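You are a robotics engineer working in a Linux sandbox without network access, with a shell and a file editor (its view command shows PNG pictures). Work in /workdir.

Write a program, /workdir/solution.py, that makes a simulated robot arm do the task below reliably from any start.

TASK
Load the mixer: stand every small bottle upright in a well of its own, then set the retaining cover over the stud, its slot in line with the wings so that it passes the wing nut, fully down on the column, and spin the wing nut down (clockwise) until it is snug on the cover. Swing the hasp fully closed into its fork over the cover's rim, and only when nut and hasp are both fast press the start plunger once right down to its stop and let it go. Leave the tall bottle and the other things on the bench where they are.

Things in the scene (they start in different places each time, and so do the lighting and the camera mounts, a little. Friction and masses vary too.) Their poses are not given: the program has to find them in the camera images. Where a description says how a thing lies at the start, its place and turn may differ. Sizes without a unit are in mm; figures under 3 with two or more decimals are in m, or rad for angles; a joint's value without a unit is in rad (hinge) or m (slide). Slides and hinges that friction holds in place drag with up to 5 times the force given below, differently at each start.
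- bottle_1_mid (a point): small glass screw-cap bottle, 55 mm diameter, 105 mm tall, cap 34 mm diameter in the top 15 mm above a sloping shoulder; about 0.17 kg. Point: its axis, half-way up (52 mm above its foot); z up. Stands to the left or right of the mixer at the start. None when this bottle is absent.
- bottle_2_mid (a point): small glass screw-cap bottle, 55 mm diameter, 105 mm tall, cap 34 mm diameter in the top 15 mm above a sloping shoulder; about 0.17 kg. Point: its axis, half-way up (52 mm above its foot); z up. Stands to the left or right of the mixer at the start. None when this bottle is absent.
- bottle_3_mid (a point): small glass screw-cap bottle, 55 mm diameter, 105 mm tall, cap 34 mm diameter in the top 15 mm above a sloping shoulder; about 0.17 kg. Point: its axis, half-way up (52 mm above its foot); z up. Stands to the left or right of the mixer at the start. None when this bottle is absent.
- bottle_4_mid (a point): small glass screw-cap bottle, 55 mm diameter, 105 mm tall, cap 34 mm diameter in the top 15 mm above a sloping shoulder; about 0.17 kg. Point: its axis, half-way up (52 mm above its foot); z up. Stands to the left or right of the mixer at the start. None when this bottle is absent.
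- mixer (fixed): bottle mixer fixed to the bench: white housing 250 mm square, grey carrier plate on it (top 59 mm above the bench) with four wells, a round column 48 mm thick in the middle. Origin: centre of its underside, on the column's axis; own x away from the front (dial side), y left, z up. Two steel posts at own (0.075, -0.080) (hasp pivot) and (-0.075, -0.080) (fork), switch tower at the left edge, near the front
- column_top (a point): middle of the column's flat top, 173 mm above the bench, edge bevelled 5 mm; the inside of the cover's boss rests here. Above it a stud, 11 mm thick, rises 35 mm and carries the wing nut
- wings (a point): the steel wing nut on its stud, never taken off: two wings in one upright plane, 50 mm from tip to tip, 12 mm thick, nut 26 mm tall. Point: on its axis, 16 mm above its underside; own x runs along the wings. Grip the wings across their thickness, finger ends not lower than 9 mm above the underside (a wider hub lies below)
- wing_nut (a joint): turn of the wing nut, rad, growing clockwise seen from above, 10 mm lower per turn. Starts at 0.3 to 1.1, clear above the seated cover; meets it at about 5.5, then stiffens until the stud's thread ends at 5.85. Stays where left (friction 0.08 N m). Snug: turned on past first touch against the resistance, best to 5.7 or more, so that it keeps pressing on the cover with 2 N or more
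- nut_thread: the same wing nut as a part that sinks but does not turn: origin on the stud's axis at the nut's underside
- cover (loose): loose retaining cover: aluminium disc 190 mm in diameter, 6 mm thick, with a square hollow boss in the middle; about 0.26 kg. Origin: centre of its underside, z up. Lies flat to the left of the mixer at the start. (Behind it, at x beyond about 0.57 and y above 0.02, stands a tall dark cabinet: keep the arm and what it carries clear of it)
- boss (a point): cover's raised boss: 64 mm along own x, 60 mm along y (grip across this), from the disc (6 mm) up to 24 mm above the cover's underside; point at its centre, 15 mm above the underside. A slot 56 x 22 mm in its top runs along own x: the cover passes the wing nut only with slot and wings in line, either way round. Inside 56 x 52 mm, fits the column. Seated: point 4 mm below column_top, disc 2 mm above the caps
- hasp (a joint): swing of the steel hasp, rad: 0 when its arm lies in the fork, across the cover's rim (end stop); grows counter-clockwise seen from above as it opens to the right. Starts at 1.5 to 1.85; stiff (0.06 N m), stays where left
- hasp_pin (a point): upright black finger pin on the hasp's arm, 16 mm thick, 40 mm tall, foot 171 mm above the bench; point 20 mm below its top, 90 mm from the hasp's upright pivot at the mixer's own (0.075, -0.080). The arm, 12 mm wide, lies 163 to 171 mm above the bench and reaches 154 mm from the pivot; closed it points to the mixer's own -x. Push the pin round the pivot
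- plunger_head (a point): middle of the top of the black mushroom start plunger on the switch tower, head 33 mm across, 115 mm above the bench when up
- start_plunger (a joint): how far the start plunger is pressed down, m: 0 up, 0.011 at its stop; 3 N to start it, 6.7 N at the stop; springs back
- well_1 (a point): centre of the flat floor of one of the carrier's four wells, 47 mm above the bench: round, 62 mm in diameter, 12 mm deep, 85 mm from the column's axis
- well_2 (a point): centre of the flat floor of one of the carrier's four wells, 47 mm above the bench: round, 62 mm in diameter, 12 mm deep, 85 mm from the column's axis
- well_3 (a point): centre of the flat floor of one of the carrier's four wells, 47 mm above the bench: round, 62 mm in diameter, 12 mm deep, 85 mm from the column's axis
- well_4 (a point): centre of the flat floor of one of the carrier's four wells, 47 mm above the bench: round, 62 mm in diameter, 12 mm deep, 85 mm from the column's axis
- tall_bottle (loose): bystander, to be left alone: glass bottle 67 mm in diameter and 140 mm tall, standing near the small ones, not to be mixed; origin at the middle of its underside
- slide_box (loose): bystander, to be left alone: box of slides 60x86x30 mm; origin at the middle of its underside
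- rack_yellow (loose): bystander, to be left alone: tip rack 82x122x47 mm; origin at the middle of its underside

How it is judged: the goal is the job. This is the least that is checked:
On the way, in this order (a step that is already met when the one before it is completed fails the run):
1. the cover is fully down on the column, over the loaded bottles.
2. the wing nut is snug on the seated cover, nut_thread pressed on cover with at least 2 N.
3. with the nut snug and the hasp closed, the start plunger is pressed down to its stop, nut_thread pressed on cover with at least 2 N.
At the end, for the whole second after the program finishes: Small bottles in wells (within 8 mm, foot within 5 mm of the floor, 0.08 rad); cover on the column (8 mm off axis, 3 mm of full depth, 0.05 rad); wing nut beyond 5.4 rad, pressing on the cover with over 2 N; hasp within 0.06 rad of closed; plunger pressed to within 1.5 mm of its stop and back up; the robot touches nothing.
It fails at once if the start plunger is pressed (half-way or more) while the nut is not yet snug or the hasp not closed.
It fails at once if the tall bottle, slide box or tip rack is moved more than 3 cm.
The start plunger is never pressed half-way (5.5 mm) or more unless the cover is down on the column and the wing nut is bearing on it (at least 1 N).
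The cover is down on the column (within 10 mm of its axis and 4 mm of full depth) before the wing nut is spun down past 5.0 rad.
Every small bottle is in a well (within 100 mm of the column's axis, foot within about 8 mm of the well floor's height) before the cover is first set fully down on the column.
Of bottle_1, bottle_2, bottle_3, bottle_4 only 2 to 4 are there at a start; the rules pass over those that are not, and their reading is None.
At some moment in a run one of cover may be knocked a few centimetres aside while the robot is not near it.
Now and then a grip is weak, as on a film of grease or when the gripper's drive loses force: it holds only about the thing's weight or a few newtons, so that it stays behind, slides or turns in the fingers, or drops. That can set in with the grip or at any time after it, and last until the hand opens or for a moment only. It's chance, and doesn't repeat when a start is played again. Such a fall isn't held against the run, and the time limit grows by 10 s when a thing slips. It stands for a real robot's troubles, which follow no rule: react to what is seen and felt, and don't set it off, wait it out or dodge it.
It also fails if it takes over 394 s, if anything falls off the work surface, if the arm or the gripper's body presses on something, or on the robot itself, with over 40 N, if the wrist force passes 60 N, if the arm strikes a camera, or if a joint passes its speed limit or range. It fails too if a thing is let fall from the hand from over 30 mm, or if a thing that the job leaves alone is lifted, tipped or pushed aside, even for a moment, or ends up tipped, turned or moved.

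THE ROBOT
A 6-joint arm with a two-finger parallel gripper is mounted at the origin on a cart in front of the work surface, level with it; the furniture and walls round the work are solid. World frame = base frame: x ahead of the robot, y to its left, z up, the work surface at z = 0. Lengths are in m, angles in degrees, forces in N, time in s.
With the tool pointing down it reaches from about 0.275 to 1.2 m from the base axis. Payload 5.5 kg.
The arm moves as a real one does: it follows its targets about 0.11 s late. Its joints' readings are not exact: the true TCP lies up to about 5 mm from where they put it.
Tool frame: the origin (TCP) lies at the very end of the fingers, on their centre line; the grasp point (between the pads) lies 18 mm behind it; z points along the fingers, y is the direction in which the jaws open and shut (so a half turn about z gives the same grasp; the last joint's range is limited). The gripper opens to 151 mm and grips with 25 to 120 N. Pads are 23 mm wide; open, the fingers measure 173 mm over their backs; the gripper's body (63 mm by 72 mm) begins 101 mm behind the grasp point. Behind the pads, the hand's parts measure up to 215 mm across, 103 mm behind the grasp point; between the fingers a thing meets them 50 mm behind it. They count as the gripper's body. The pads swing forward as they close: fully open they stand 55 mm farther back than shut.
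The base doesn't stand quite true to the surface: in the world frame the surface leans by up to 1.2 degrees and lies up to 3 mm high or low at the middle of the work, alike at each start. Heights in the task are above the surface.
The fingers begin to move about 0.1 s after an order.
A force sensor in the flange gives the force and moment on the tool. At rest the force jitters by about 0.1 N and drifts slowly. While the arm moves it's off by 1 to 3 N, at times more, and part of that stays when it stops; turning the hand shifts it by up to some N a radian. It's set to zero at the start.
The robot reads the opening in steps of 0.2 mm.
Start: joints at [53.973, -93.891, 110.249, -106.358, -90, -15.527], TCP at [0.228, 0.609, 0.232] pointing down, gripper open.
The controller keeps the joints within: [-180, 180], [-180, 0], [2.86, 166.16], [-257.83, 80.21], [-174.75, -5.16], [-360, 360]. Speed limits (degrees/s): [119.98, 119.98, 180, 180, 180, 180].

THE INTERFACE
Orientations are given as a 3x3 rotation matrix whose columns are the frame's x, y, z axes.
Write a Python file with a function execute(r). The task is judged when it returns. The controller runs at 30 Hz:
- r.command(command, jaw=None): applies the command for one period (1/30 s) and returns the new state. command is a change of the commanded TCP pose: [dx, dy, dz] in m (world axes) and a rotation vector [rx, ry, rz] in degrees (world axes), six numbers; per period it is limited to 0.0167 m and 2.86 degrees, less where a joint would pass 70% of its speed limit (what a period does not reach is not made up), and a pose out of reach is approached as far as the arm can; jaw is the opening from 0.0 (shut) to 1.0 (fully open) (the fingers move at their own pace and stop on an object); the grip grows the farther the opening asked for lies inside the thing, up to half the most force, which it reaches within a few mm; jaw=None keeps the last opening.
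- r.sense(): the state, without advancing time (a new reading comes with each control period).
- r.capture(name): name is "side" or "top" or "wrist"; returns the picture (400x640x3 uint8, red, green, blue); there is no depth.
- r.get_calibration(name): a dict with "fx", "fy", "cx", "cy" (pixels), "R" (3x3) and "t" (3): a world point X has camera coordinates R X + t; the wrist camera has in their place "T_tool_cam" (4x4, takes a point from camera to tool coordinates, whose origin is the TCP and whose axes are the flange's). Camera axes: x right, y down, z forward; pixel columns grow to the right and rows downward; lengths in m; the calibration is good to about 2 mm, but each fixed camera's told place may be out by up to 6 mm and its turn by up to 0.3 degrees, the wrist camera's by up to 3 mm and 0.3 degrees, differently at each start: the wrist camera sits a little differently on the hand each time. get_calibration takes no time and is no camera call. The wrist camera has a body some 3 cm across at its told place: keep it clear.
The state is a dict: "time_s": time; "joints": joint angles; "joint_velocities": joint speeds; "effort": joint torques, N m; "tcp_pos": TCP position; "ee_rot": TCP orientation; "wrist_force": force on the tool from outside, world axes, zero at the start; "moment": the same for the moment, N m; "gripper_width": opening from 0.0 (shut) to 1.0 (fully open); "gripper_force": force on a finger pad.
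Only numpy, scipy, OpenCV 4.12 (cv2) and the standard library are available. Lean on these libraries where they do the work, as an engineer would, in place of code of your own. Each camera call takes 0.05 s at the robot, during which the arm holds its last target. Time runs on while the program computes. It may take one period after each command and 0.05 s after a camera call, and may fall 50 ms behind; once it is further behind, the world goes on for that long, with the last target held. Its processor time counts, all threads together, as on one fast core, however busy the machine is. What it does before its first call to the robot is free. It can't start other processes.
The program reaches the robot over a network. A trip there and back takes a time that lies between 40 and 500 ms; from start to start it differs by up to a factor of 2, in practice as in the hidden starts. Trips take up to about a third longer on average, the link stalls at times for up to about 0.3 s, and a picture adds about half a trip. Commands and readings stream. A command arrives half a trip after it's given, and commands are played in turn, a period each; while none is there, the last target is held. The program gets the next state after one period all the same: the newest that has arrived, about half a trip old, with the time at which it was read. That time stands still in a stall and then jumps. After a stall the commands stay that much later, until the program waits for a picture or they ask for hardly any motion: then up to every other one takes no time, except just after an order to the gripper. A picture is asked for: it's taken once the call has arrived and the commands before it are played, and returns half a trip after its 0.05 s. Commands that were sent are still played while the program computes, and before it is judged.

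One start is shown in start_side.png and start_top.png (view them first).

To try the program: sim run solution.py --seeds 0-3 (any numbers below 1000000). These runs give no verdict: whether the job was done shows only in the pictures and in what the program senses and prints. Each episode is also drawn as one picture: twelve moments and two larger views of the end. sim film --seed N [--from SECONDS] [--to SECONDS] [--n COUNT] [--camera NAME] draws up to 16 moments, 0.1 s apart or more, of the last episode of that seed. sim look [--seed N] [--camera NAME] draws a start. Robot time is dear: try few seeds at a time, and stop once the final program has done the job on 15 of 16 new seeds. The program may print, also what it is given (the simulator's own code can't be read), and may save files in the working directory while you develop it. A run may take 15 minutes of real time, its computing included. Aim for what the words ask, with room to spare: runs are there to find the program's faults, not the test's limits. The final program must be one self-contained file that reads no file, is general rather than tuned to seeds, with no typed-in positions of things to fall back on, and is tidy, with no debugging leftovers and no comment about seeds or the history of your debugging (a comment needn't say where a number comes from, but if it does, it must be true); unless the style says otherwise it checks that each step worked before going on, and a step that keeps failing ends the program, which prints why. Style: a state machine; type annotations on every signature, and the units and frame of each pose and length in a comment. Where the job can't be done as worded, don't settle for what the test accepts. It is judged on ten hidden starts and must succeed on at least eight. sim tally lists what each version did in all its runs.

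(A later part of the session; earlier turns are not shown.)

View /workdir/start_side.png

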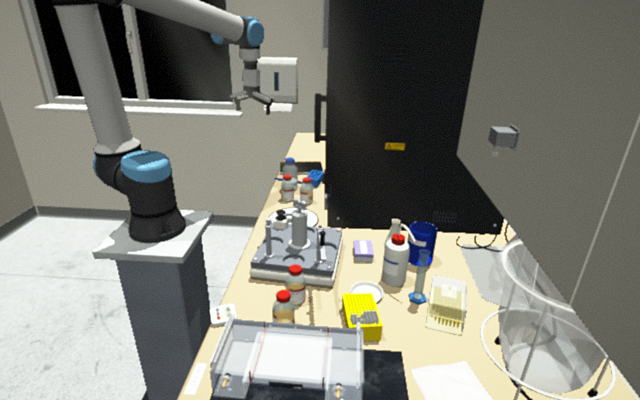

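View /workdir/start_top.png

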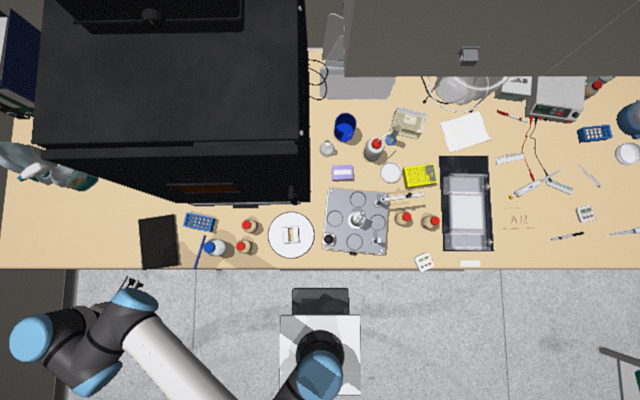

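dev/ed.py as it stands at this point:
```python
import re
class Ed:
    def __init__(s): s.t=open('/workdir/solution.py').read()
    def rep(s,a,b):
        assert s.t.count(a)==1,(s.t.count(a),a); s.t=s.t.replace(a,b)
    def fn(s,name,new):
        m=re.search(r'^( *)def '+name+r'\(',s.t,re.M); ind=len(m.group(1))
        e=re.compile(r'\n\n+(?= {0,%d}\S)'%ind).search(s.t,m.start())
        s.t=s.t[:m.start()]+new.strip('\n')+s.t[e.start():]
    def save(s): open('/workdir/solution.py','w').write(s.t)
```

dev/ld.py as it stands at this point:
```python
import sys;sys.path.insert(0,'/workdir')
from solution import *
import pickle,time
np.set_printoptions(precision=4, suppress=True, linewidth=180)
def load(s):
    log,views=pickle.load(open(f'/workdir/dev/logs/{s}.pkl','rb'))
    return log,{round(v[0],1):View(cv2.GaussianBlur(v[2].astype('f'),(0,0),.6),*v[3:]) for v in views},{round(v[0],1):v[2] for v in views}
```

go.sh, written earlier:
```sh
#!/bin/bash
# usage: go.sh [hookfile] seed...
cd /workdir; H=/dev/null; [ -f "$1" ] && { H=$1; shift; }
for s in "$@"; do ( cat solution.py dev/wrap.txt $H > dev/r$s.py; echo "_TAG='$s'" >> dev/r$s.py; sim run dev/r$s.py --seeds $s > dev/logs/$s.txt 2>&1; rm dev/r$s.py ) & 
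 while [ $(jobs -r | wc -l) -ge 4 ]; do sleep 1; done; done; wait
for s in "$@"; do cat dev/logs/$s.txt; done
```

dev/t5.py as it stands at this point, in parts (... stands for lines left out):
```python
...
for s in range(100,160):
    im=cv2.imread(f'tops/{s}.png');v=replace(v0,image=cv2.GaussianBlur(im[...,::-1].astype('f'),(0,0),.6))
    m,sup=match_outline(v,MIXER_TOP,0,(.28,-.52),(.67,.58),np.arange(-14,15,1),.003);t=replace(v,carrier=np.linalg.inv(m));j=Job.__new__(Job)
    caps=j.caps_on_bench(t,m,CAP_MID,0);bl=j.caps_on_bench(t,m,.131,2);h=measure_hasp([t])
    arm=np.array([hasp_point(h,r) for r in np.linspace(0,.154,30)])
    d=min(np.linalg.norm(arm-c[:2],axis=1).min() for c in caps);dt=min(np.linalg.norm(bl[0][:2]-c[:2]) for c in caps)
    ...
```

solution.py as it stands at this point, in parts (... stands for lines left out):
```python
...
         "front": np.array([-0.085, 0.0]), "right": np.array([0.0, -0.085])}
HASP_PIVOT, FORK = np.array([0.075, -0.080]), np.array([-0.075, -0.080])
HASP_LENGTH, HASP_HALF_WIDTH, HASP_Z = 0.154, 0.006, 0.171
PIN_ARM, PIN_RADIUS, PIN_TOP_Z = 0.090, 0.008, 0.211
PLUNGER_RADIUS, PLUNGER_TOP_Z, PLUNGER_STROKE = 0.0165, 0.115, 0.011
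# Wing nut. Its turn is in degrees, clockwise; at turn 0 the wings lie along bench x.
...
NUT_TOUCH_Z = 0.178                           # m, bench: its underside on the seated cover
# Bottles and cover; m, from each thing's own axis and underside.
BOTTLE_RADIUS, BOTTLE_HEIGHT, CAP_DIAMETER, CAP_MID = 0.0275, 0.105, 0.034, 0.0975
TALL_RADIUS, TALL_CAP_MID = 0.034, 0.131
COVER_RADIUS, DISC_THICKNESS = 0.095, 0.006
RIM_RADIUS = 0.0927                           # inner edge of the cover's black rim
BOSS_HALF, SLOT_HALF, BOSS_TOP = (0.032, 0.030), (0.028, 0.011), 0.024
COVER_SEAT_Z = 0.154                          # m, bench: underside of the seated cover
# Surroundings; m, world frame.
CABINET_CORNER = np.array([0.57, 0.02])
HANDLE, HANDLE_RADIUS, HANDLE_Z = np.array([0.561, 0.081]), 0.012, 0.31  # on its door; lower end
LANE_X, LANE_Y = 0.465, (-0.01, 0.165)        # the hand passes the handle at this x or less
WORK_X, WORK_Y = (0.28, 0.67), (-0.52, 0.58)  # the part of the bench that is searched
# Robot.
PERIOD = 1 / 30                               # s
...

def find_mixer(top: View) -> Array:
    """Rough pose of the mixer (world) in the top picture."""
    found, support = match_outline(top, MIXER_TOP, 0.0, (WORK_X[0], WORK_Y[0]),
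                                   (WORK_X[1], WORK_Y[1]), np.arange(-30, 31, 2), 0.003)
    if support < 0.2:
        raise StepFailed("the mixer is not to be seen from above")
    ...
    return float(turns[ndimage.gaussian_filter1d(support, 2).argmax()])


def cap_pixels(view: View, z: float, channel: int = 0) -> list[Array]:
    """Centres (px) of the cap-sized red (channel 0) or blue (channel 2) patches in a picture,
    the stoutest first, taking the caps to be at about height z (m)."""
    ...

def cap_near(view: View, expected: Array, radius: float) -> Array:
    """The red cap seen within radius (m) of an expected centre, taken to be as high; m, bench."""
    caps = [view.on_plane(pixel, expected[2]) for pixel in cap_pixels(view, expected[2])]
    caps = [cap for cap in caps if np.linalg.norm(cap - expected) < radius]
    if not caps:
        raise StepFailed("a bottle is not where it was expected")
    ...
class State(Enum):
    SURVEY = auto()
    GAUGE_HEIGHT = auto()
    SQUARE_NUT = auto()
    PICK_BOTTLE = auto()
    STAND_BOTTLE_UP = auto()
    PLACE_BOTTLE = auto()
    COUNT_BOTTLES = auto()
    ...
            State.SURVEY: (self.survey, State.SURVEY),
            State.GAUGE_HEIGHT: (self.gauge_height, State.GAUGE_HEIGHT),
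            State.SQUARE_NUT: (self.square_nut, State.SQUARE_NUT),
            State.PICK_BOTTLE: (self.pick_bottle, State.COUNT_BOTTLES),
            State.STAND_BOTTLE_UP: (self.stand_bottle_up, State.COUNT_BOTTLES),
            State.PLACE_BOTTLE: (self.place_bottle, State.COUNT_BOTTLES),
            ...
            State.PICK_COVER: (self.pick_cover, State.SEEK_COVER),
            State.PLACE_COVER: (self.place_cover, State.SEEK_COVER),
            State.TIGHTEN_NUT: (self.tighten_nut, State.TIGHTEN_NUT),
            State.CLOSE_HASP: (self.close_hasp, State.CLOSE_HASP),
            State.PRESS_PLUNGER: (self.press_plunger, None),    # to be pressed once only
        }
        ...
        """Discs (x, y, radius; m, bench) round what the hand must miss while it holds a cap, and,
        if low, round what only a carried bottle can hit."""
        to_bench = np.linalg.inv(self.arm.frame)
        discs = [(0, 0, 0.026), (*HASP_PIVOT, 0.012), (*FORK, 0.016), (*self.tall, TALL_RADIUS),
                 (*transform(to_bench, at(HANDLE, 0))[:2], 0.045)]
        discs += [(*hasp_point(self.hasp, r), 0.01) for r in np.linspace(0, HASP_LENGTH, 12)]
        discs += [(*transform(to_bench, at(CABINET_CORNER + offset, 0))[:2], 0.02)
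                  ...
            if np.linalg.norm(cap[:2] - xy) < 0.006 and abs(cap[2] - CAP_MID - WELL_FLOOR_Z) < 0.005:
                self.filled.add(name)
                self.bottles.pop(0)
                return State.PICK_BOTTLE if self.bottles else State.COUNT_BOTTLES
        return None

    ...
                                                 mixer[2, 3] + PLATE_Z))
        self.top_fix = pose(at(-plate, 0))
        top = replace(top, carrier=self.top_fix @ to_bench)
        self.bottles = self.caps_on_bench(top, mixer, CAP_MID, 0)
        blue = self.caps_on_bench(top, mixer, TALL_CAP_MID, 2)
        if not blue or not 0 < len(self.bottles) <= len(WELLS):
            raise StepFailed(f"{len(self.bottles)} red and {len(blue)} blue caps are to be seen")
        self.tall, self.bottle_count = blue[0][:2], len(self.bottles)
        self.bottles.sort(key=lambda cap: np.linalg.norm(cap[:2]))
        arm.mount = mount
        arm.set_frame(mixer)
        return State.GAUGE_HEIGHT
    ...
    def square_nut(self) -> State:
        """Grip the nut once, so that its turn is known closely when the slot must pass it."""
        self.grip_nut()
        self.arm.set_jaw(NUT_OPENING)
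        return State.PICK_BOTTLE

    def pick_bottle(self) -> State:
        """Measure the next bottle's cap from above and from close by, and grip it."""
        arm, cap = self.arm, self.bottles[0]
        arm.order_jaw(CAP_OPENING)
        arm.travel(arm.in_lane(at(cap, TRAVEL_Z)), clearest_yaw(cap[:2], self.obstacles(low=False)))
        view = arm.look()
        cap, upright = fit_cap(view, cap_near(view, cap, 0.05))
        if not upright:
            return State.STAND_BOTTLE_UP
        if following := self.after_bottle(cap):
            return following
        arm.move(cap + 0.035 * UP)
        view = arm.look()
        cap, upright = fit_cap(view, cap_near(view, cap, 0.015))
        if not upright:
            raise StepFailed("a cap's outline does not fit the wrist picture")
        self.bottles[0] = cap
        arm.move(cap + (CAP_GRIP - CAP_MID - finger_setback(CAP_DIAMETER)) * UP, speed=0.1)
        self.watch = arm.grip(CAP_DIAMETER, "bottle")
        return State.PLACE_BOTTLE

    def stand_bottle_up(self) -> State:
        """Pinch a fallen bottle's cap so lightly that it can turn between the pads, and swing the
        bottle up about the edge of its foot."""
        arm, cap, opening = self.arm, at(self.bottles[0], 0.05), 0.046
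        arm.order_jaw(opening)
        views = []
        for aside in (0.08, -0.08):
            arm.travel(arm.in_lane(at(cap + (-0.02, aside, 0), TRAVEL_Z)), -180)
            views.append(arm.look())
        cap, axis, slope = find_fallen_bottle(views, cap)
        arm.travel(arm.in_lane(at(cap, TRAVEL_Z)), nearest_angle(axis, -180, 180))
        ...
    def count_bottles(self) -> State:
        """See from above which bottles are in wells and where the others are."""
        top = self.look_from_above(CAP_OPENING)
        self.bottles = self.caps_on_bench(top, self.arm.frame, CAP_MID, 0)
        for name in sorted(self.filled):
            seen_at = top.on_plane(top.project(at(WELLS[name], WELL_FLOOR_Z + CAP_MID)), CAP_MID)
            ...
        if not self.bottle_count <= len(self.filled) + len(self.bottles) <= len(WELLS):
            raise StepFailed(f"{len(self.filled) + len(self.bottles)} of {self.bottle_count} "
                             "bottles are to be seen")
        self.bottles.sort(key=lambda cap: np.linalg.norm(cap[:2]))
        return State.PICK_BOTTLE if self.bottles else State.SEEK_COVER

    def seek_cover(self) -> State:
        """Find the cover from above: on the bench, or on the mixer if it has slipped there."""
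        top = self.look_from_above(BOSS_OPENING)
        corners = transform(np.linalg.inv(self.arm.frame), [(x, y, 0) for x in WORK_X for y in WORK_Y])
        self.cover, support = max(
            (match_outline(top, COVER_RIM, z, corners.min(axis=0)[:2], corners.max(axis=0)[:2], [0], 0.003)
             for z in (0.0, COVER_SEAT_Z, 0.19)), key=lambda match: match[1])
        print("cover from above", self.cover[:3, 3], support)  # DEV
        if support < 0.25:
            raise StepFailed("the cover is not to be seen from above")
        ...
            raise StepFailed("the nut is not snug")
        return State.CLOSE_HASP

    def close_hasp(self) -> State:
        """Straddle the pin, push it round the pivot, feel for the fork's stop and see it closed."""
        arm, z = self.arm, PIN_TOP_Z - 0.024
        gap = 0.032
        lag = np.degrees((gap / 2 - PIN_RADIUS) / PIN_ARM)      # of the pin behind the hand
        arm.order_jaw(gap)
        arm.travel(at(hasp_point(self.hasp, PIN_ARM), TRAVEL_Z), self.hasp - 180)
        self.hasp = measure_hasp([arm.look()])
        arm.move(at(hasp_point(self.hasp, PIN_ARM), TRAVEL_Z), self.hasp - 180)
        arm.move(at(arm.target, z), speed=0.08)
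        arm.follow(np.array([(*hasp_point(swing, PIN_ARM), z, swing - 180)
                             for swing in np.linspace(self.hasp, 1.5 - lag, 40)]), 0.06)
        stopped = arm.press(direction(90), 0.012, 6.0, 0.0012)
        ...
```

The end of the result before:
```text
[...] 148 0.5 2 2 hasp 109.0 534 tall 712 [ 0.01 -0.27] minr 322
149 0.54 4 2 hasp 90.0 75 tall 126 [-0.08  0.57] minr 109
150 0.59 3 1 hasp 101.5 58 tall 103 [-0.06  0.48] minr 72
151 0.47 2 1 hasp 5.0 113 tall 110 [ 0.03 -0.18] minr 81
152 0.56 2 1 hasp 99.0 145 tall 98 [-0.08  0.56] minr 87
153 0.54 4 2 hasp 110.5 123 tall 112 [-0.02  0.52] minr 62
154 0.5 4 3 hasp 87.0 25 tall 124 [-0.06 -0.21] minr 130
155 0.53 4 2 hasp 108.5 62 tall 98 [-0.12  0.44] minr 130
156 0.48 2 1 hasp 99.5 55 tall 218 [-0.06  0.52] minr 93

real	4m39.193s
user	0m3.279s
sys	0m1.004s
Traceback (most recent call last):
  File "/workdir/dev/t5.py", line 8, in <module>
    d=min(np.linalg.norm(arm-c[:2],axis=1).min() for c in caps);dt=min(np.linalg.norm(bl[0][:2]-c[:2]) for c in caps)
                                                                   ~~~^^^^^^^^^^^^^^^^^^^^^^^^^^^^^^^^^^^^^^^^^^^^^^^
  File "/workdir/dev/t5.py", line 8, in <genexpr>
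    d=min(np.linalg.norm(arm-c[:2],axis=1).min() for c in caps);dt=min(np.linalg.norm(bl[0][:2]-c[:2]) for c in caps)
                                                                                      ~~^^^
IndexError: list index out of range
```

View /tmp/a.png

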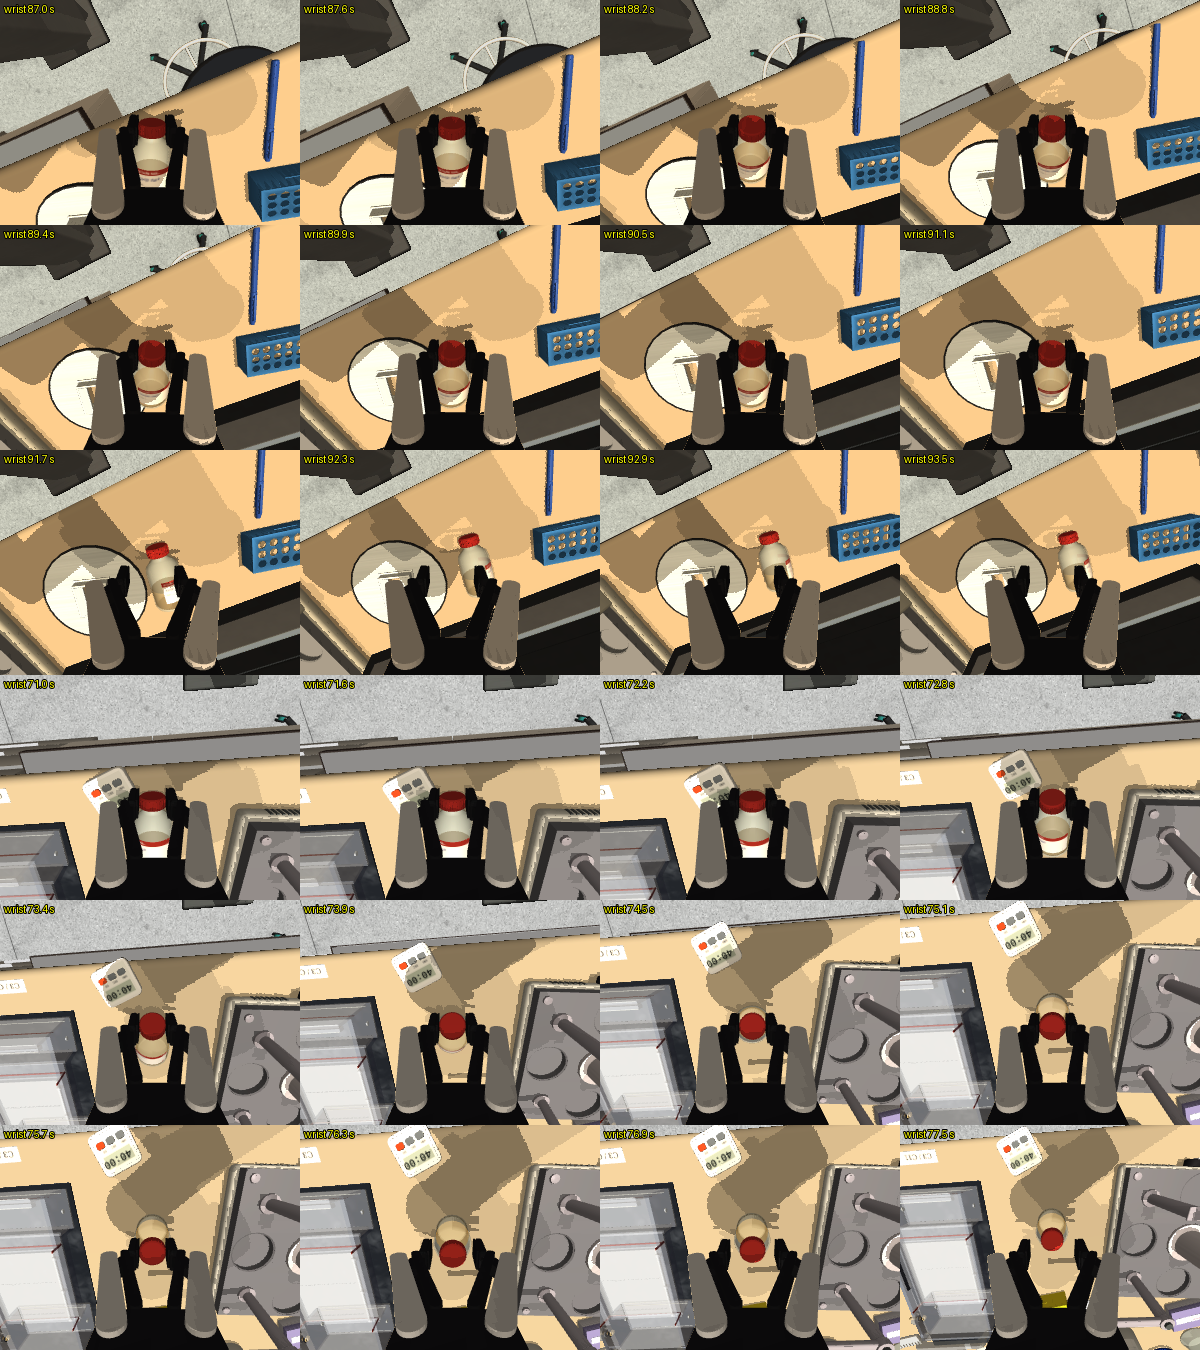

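```bash
cd /workdir/dev; python3 -c "
import cv2,numpy as np
c=[cv2.resize(cv2.imread(f'tops/{s}.png')[160:280,330:460],None,fx=3.5,fy=3.5,interpolation=cv2.INTER_CUBIC) for s in(102,103,154,118,147,129,151,100)]
d=[cv2.resize(cv2.imread(f'tops/{s}.png')[170:280,160:420],None,fx=3.5,fy=3.5,interpolation=cv2.INTER_CUBIC) for s in(107,157)]
cv2.imwrite('/tmp/a.png',np.vstack([np.hstack(c[:4]),np.hstack(c[4:]),np.hstack(d)]))"
```

View /tmp/a.png

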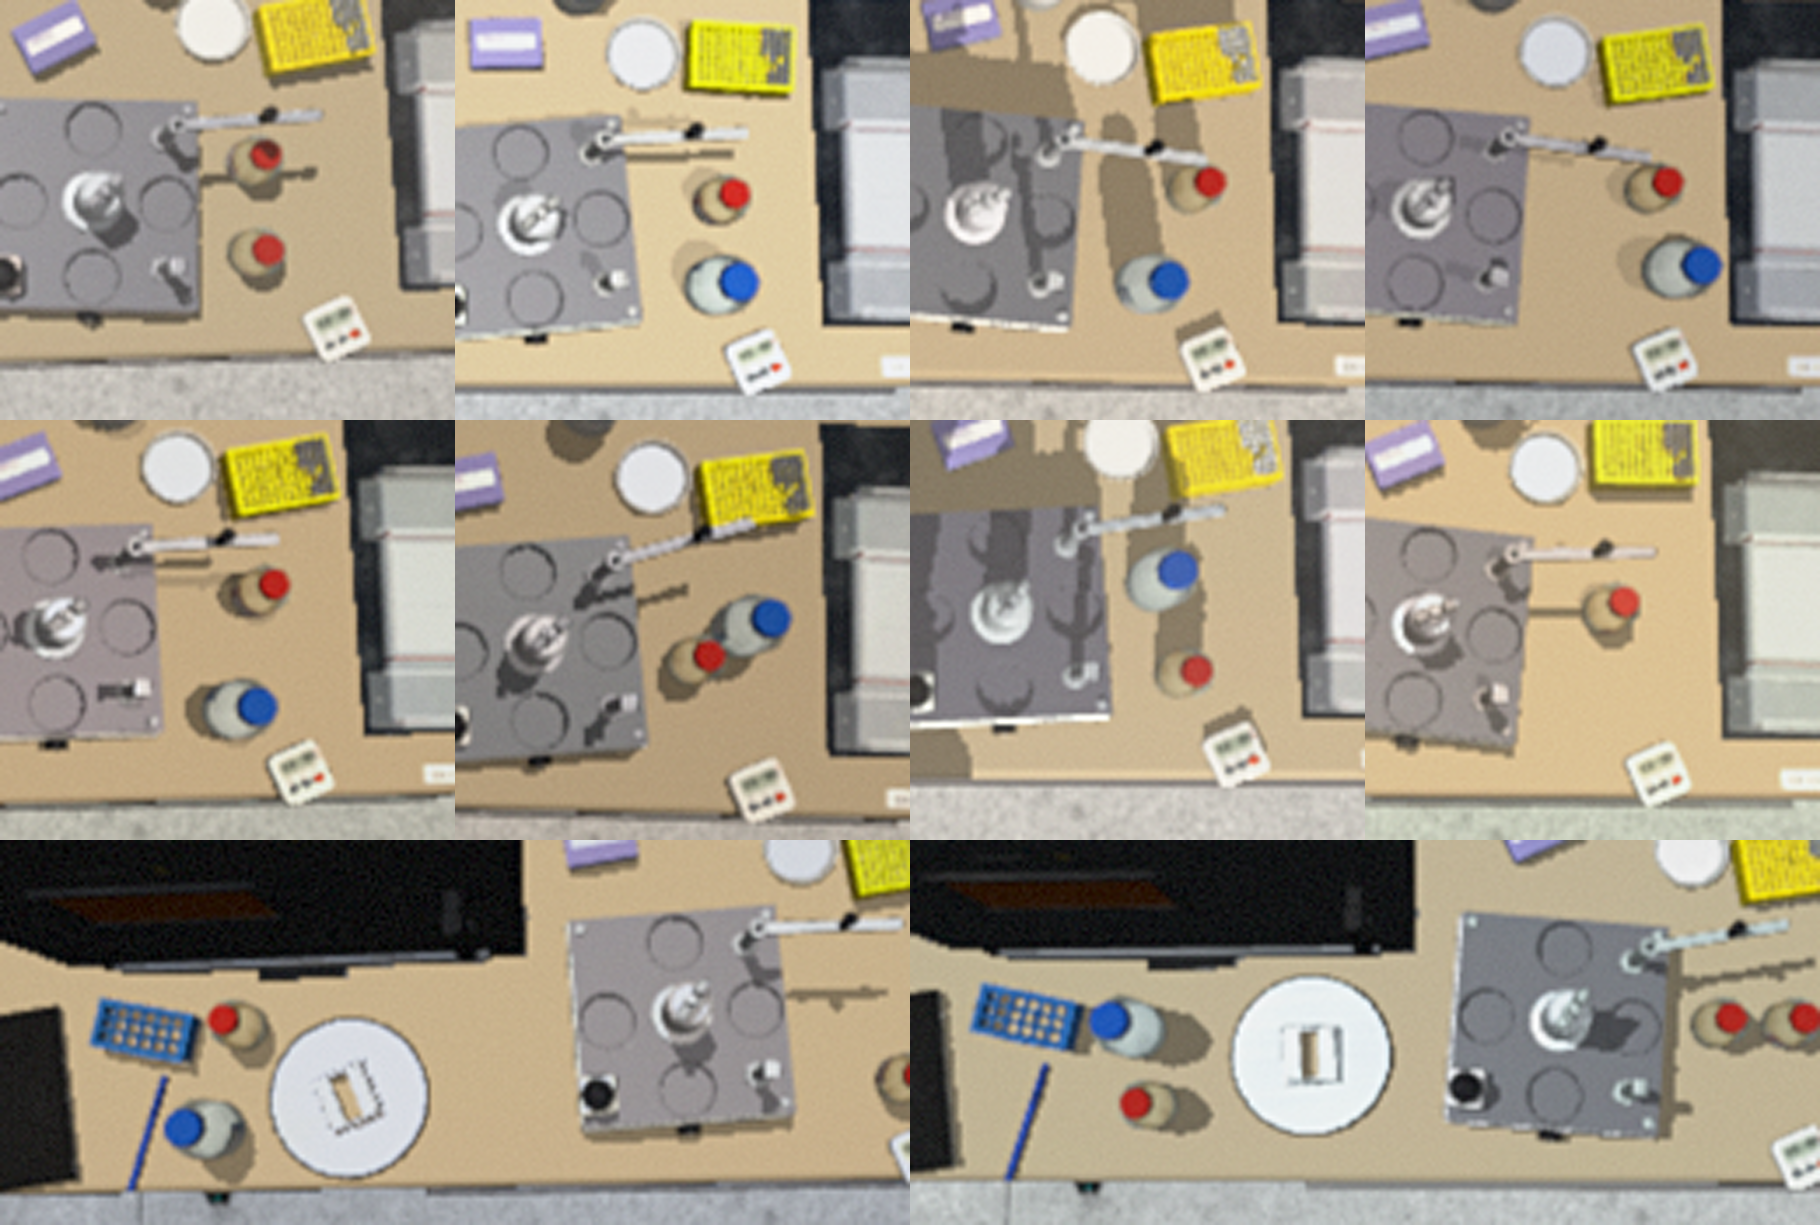

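```bash
cd /workdir; python3 - <<'E'
import sys;sys.path.insert(0,'dev')
from ed import Ed
e=Ed()
e.fn('cap_pixels','''
def red_caps(view: View, z: float) -> list[Array]:
    """Centres (m, working frame) of the cap-sized red patches, taken to be at height z (m)."""
    red, other = view.image[..., 0], view.image[..., 1:].max(axis=2)
    size = view.focal[0] * CAP_DIAMETER / (view.camera[2, 3] - z)      # px
    kernel = cv2.getStructuringElement(cv2.MORPH_ELLIPSE, (2 * int(size / 7) + 1,) * 2)
    mask = cv2.morphologyEx((red - other > 0.27 * red + 5).astype(np.uint8), cv2.MORPH_OPEN, kernel)
    _, _, stats, centres = cv2.connectedComponentsWithStats(mask)
    areas = stats[:, cv2.CC_STAT_AREA] / size ** 2
    caps: list[Array] = []
    for i in np.argsort(-areas):
        cap = view.on_plane(centres[i], z)
        if 0.22 < areas[i] < 3.0 and all(np.linalg.norm(cap - c) > CAP_DIAMETER for c in caps):
            caps.append(cap)
    return caps


def in_work_area(points: Array) -> Array:
    """Which points (m, world) lie over the free part of the bench."""
    xy = points[..., :2]
    return (np.all((xy > WORK_LOW) & (xy < WORK_HIGH), axis=-1)
            & ~np.all(xy > CABINET_CORNER + 0.02, axis=-1))


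def find_small_bottles(top: View, bench: Array) -> list[Array]:
    """Cap centres (m, bench), nearest to the mixer first, as if all bottles stood on the bench.
    The bench frame's pose is given in the world."""
    caps = [cap for cap in red_caps(top, CAP_MID) if in_work_area(transform(bench, cap))]
    return sorted(caps, key=lambda cap: np.linalg.norm(cap[:2]))


def find_tall_bottle(top: View, bench: Array) -> Array:
    """The tall bottle's axis (xy, m, bench), under the bluest disc of its cap's size. The bench
    frame's pose is given in the world."""
    cell = 0.002
    world = grid(WORK_LOW, WORK_HIGH, 0.0, cell)
    points = transform(np.linalg.inv(bench), world)
    points[..., 2] = TALL_CAP_MID
    colours = top.sample(top.project(points))
    blueness = np.maximum(colours[..., 2] - colours[..., :2].max(axis=2), 0) / (colours[..., 2] + 30)
    disc = cv2.getStructuringElement(cv2.MORPH_ELLIPSE, (int(TALL_CAP_DIAMETER / cell),) * 2)
    score = cv2.filter2D(blueness, -1, disc / disc.sum()) * in_work_area(world)
    if score.max() < 0.1:
        raise StepFailed("the tall bottle is not to be seen from above")
    return points[np.unravel_index(score.argmax(), score.shape)][:2]
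''')
e.rep('''    caps = [view.on_plane(pixel, expected[2]) for pixel in cap_pixels(view, expected[2])]
    caps = [cap for cap in caps if''','''    caps = [cap for cap in red_caps(view, expected[2]) if''')
e.rep("TALL_RADIUS, TALL_CAP_MID = 0.034, 0.131","TALL_RADIUS, TALL_CAP_DIAMETER, TALL_CAP_MID = 0.034, 0.043, 0.131")
e.rep("WORK_X, WORK_Y = (0.28, 0.67), (-0.52, 0.58)  # the part of the bench that is searched","WORK_LOW, WORK_HIGH = np.array([0.28, -0.52]), np.array([0.67, 0.58])   # the area searched")
e.rep('''0.0, (WORK_X[0], WORK_Y[0]),
                                   (WORK_X[1], WORK_Y[1]), np.arange(-30, 31, 2), 0.003)''','''0.0, WORK_LOW, WORK_HIGH,
                                   np.arange(-30, 31, 2), 0.003)''')
e.fn('caps_on_bench','@@@');e.rep("@@@\n\n","")
e.rep('''        self.bottles = self.caps_on_bench(top, mixer, CAP_MID, 0)
        blue = self.caps_on_bench(top, mixer, TALL_CAP_MID, 2)
        if not blue or not 0 < len(self.bottles) <= len(WELLS):
            raise StepFailed(f"{len(self.bottles)} red and {len(blue)} blue caps are to be seen")
        self.tall, self.bottle_count = blue[0][:2], len(self.bottles)
        self.bottles.sort(key=lambda cap: np.linalg.norm(cap[:2]))
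''','''        self.tall = find_tall_bottle(top, mixer)
        self.bottles = find_small_bottles(top, mixer)
        self.bottle_count = len(self.bottles)
        if not 2 <= self.bottle_count <= len(WELLS):
            raise StepFailed(f"{self.bottle_count} small bottles are to be seen")
''')
e.rep("self.caps_on_bench(top, self.arm.frame, CAP_MID, 0)","find_small_bottles(top, self.arm.frame)")
e.rep('''        self.bottles.sort(key=lambda cap: np.linalg.norm(cap[:2]))
        return State.PICK_BOTTLE if''','''        return State.PICK_BOTTLE if''')
e.rep('''        corners = transform(np.linalg.inv(self.arm.frame), [(x, y, 0) for x in WORK_X for y in WORK_Y])
        self.cover, support = max(
            (match_outline(top, COVER_RIM, z, corners.min(axis=0)[:2], corners.max(axis=0)[:2], [0], 0.003)
             for z in (0.0, COVER_SEAT_Z, 0.19)), key=lambda match: match[1])
''','''        low, high = WORK_LOW - self.arm.frame[:2, 3], WORK_HIGH - self.arm.frame[:2, 3]
        self.cover, support = max((match_outline(top, COVER_RIM, z, low, high, [0], 0.003)
                                   for z in (0.0, COVER_SEAT_Z, COVER_ON_NUT_Z)),
                                  key=lambda match: match[1])
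''')
e.rep("COVER_SEAT_Z = 0.154                          # m, bench: underside of the seated cover","COVER_SEAT_Z, COVER_ON_NUT_Z = 0.154, 0.193   # m, bench: underside, seated and lying on the wings")
e.rep("(*self.tall, TALL_RADIUS),\n                 (*transform(to_bench, at(HANDLE, 0))[:2], 0.045)]","\n                 (*self.tall, TALL_RADIUS + 0.004), (*transform(to_bench, at(HANDLE, 0))[:2], 0.045)]")
e.rep("(*FORK, 0.016), \n","(*FORK, 0.016),\n")
e.rep("    SQUARE_NUT = auto()\n","    SQUARE_NUT = auto()\n    WIDEN_HASP = auto()\n")
e.rep("            State.PICK_BOTTLE: (","            State.WIDEN_HASP: (self.widen_hasp, State.WIDEN_HASP),\n            State.PICK_BOTTLE: (")
e.rep('''        self.arm.set_jaw(NUT_OPENING)
        return State.PICK_BOTTLE
''','''        self.arm.set_jaw(NUT_OPENING)
        hasp = [hasp_point(self.hasp, r) for r in np.linspace(0, HASP_LENGTH, 20)]
        crowded = cdist(hasp, np.array(self.bottles)[:, :2]).min() < 0.048
        return State.WIDEN_HASP if crowded and self.hasp < HASP_WIDE - 3 else State.PICK_BOTTLE

    def push_hasp(self, swing: float) -> None:
        """Straddle the hasp's pin and push it round the pivot to a swing (degrees)."""
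        arm, z, gap = self.arm, PIN_TOP_Z - 0.024, 0.032
        arm.order_jaw(gap)
        arm.travel(at(hasp_point(self.hasp, PIN_ARM), TRAVEL_Z), self.hasp - 180)
        self.hasp = measure_hasp([arm.look()])
        arm.move(at(hasp_point(self.hasp, PIN_ARM), TRAVEL_Z), self.hasp - 180)
        arm.move(at(arm.target, z), speed=0.08)
        lead = np.sign(swing - self.hasp) * np.degrees((gap / 2 - PIN_RADIUS) / PIN_ARM)
        arm.follow(np.array([(*hasp_point(angle, PIN_ARM), z, angle - 180)
                             for angle in np.linspace(self.hasp, swing + lead, 40)]), 0.06)

    def leave_hasp(self, pushed: float) -> None:
        """Ease off the pin, last pushed open (+1) or shut (-1), go up and see the hasp's swing."""
        arm = self.arm
        arm.move(arm.target - 0.006 * pushed * direction(arm.yaw + 90), speed=0.05)
        arm.rise()
        self.hasp = measure_hasp([arm.look()])

    def widen_hasp(self) -> State:
        """Swing the hasp farther open, to make room for the hand at a bottle beside it."""
        self.push_hasp(HASP_WIDE)
        self.leave_hasp(+1)
        print("hasp", self.hasp)  # DEV
        if self.hasp < HASP_WIDE - 5:
            raise StepFailed("the hasp did not open")
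        return State.PICK_BOTTLE
''')
e.fn('close_hasp','''
    def close_hasp(self) -> State:
        """Push the hasp nearly shut, feel for the fork's stop and see that it is closed."""
        self.push_hasp(1.5)
        stopped = self.arm.press(direction(90), 0.012, 6.0, 0.0012)
        self.leave_hasp(-1)
        print("hasp", stopped, self.hasp)  # DEV
        if not stopped or self.hasp > 2.0:
            raise StepFailed("the hasp is not closed")
        return State.PRESS_PLUNGER
''')
e.rep("PIN_ARM, PIN_RADIUS","HASP_WIDE = np.degrees(1.85)                  # degrees: the widest swing it may start with\nPIN_ARM, PIN_RADIUS")
e.save()
E
cd dev; cat > t5.py <<'E'
from ld import *
log,V,raw=load(0);v0=V[min(V)];c=[]
for s in range(100,160):
    im=cv2.imread(f'tops/{s}.png');v=replace(v0,image=cv2.GaussianBlur(im[...,::-1].astype('f'),(0,0),.6))
    m=np.eye(4);caps=find_small_bottles(v,m);t=find_tall_bottle(v,m)
    for p,col in [(at(t,.131),(0,255,255))]+[(x,(0,255,0)) for x in caps]:cv2.circle(im,tuple(v.project(p).round().astype(int)),9,col,1)
    c.append(cv2.putText(im[175:275,160:470].copy(),str(s),(0,12),0,.45,(255,255,255)))
cv2.imwrite('/tmp/a.png',np.vstack([np.hstack(c[i:i+5]) for i in range(0,60,5)]))
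log,V,raw=load(10);F=log[-1][4];print(find_tall_bottle(replace(V[min(V)],carrier=np.linalg.inv(F)),F))
E
python3 t5.py; cd ..; dev/go.sh 154 102 129 107 | grep -v "^1 run"
```

View /tmp/a.png

```text
[ 0.0706 -0.2379]
seed 154: ran (219.63 s, 1.14 s of it while the program computed)
  peaks (forces smoothed over 0.04 s; joint_speed as a share of its limit): {'wrist_N': 23.76, 'joint_speed': 0.47}
  printed:
       0.0 s  SURVEY
      18.8 s  GAUGE_HEIGHT
      26.0 s  SQUARE_NUT
      32.0 s  WIDEN_HASP
    hasp 105.0
      39.2 s  PICK_BOTTLE
      46.4 s  PLACE_BOTTLE
    slide -0.0001665389193306055 foot 0.04630410763706738 0.028768103448275864
    in well [ 0.0002  0.0002 -0.0018]
      60.7 s  PICK_BOTTLE
      69.1 s  PLACE_BOTTLE
    slide 0.000677884709723714 foot 0.04556379371484043 0.029210689655172414
    in well [ 0.0005 -0.     -0.0013]
      85.3 s  PICK_BOTTLE
      93.4 s  PLACE_BOTTLE
    slide 0.0005620175664044214 foot 0.04660853930925091 0.02898939655172414
    in well [-0.0007 -0.0003 -0.0007]
     109.9 s  PICK_BOTTLE
     119.8 s  PLACE_BOTTLE
    slide 0.0012441322910506647 foot 0.046200109190369903 0.029210689655172414
    in well [-0.0004  0.0007 -0.0004]
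     135.3 s  COUNT_BOTTLES
     140.9 s  SEEK_COVER
    cover from above [-0.1076  0.2149  0.    ] 0.8459223508834839
     142.2 s  PICK_COVER
    cover [-0.1041  0.2135 -0.0009] [-0.009  -0.0023  1.    ] -209.10852624271672 -180.0 0.0 0.0
     153.8 s  PLACE_COVER
    held [-0.001   0.0006  0.2407] [0.0026 0.0003 1.    ]
    seat 0.152730524536292
    seated [ 0.0003 -0.0004  0.1523] [-0.0076  0.0023  1.    ]
     176.5 s  TIGHTEN_NUT
    nut 330.85540052059025 328.85540052059025 0.24043682613606965 0.09118158197286193
     193.2 s  CLOSE_HASP
    hasp True 0.0
     208.1 s  PRESS_PLUNGER
    plunger True 0.10435738489404402
    Mixer loaded, fastened and started.
    END 217.9667 plunger [-0.0849  0.1032] tall [-0.0619 -0.2087] frame [ 0.5226 -0.1409  0.0004] -4.633234861482012
seed 154 drawn, picture: /workdir/pics/film_34_154.png
seed 102: ran (205.64 s, 1.11 s of it while the program computed)
  peaks (forces smoothed over 0.04 s; joint_speed as a share of its limit): {'wrist_N': 23.9, 'joint_speed': 0.47}
  printed:
       0.0 s  SURVEY
      17.9 s  GAUGE_HEIGHT
      23.2 s  SQUARE_NUT
      28.8 s  WIDEN_HASP
    hasp 105.0
      35.7 s  PICK_BOTTLE
      42.2 s  PLACE_BOTTLE
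    slide -0.00010913612324742195 foot 0.046151564250563853 0.028768103448275864
    in well [-0.0004 -0.0003 -0.0016]
      56.6 s  PICK_BOTTLE
      63.2 s  PLACE_BOTTLE
    slide 0.0002121863594707618 foot 0.045692814046013636 0.029210689655172414
    in well [-0.0001  0.0004 -0.0018]
      76.5 s  PICK_BOTTLE
      84.6 s  PLACE_BOTTLE
    slide 0.005139538185483877 foot 0.04655432190288167 0.027661637931034485
    in well [-0.0019  0.0005 -0.001 ]
      99.7 s  PICK_BOTTLE
     109.6 s  PLACE_BOTTLE
    slide 0.0007586695088867557 foot 0.04569574187468564 0.029210689655172414
    in well [-0.0006  0.0004 -0.0012]
     124.5 s  COUNT_BOTTLES
     130.1 s  SEEK_COVER
    cover from above [-0.0541  0.2501  0.    ] 0.9042206406593323
     131.4 s  PICK_COVER
    cover [-0.0514  0.2539 -0.0003] [ 0.0021 -0.0017  1.    ] -205.327479777755 -180.0 0.0 0.0
     142.1 s  PLACE_COVER
    held [-0.0008  0.0008  0.2401] [-0.0049  0.0056  1.    ]
    seat 0.15239720725315237
    seated [ 0.0002 -0.0005  0.1523] [-0.0003  0.0027  1.    ]
     163.7 s  TIGHTEN_NUT
    nut 330.85540052059025 326.85540052059025 0.36323715291300057 0.09864802472635553
     180.2 s  CLOSE_HASP
    hasp True 0.0
     194.6 s  PRESS_PLUNGER
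    plunger True 0.10442055136231429
    Mixer loaded, fastened and started.
    END 204.1083 plunger [-0.085   0.1028] tall [-0.1398  0.4037] frame [ 0.5141 -0.1431  0.0005] -3.32779678926192
seed 102 drawn, picture: /workdir/pics/film_36_102.png
seed 129: ran (144.14 s, 1.27 s of it while the program computed)
  peaks (forces smoothed over 0.04 s; joint_speed as a share of its limit): {'wrist_N': 24.62, 'joint_speed': 0.45}
  printed:
       0.0 s  SURVEY
      17.1 s  GAUGE_HEIGHT
      23.0 s  SQUARE_NUT
      28.4 s  PICK_BOTTLE
      36.4 s  PLACE_BOTTLE
    slide 0.00041931291323024644 foot 0.04661782218867619 0.028546810344827585
    in well [-0.0004  0.0001 -0.0008]
      47.3 s  PICK_BOTTLE
      55.0 s  PLACE_BOTTLE
    slide 0.0010009344057608227 foot 0.047105358714694234 0.028768103448275864
    in well [-0.0005  0.0007  0.0001]
      67.6 s  COUNT_BOTTLES
      72.9 s  SEEK_COVER
    cover from above [-0.0194  0.2277  0.    ] 0.8942803740501404
      74.0 s  PICK_COVER
    cover [-0.0152  0.2249 -0.0005] [ 0.0042 -0.0024  1.    ] -214.83852659476602 -180.0 0.0 0.0
      84.8 s  PLACE_COVER
    held [-0.001   0.0008  0.2402] [-0.01    0.0059  0.9999]
    seat 0.1525664278549533
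    seated [ 0.0004 -0.0003  0.1522] [0.0049 0.0047 1.    ]
     103.7 s  TIGHTEN_NUT
    nut 330.85540052059025 331.85540052059025 0.3698036979668562 0.09372040867234133
     119.8 s  CLOSE_HASP
    hasp True -0.5
     133.4 s  PRESS_PLUNGER
    plunger True 0.10441613687035811
    Mixer loaded, fastened and started.
    END 142.6583 plunger [-0.0852  0.1028] tall [ 0.0081 -0.2499] frame [ 0.5184 -0.1537  0.0004] 4.925729055786708
seed 129 drawn, picture: /workdir/pics/film_37_129.png
seed 107: ran (156.07 s, 1.04 s of it while the program computed)
  peaks (forces smoothed over 0.04 s; joint_speed as a share of its limit): {'wrist_N': 24.85, 'joint_speed': 0.47}
  printed:
       0.0 s  SURVEY
      18.0 s  GAUGE_HEIGHT
      24.3 s  SQUARE_NUT
      29.8 s  PICK_BOTTLE
      37.9 s  PLACE_BOTTLE
    slide -0.00015262669828808306 foot 0.045872269555386674 0.029210689655172414
    in well [-0.      0.0005 -0.001 ]
      51.5 s  PICK_BOTTLE
      60.0 s  PLACE_BOTTLE
    slide 0.0005778033809613892 foot 0.046291942873373015 0.02898939655172414
    in well [-0.0006  0.0004 -0.0007]
      74.8 s  COUNT_BOTTLES
      80.3 s  SEEK_COVER
    cover from above [-0.0429  0.3555  0.    ] 0.8988255262374878
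      81.6 s  PICK_COVER
    cover [-0.0441  0.3629  0.0011] [ 0.0023 -0.0079  1.    ] -160.69762864891374 -180.0 0.0 0.0
      91.7 s  PLACE_COVER
    held [-0.0005  0.0002  0.2395] [0.0021 0.0143 0.9999]
    seat 0.1526883880782698
    seated [ 0.     -0.0007  0.1522] [-0.0048  0.0012  1.    ]
     114.0 s  TIGHTEN_NUT
    nut 330.8554005205902 327.8554005205902 0.3926314494649519 0.09462473050953875
     131.0 s  CLOSE_HASP
    hasp True 0.0
     144.7 s  PRESS_PLUNGER
    plunger True 0.10442649756086983
    Mixer loaded, fastened and started.
    END 154.575 plunger [-0.085   0.1029] tall [-0.0895  0.5494] frame [ 0.5239 -0.1465  0.0004] 2.7595469862226247
seed 107 drawn, picture: /workdir/pics/film_35_107.png
```

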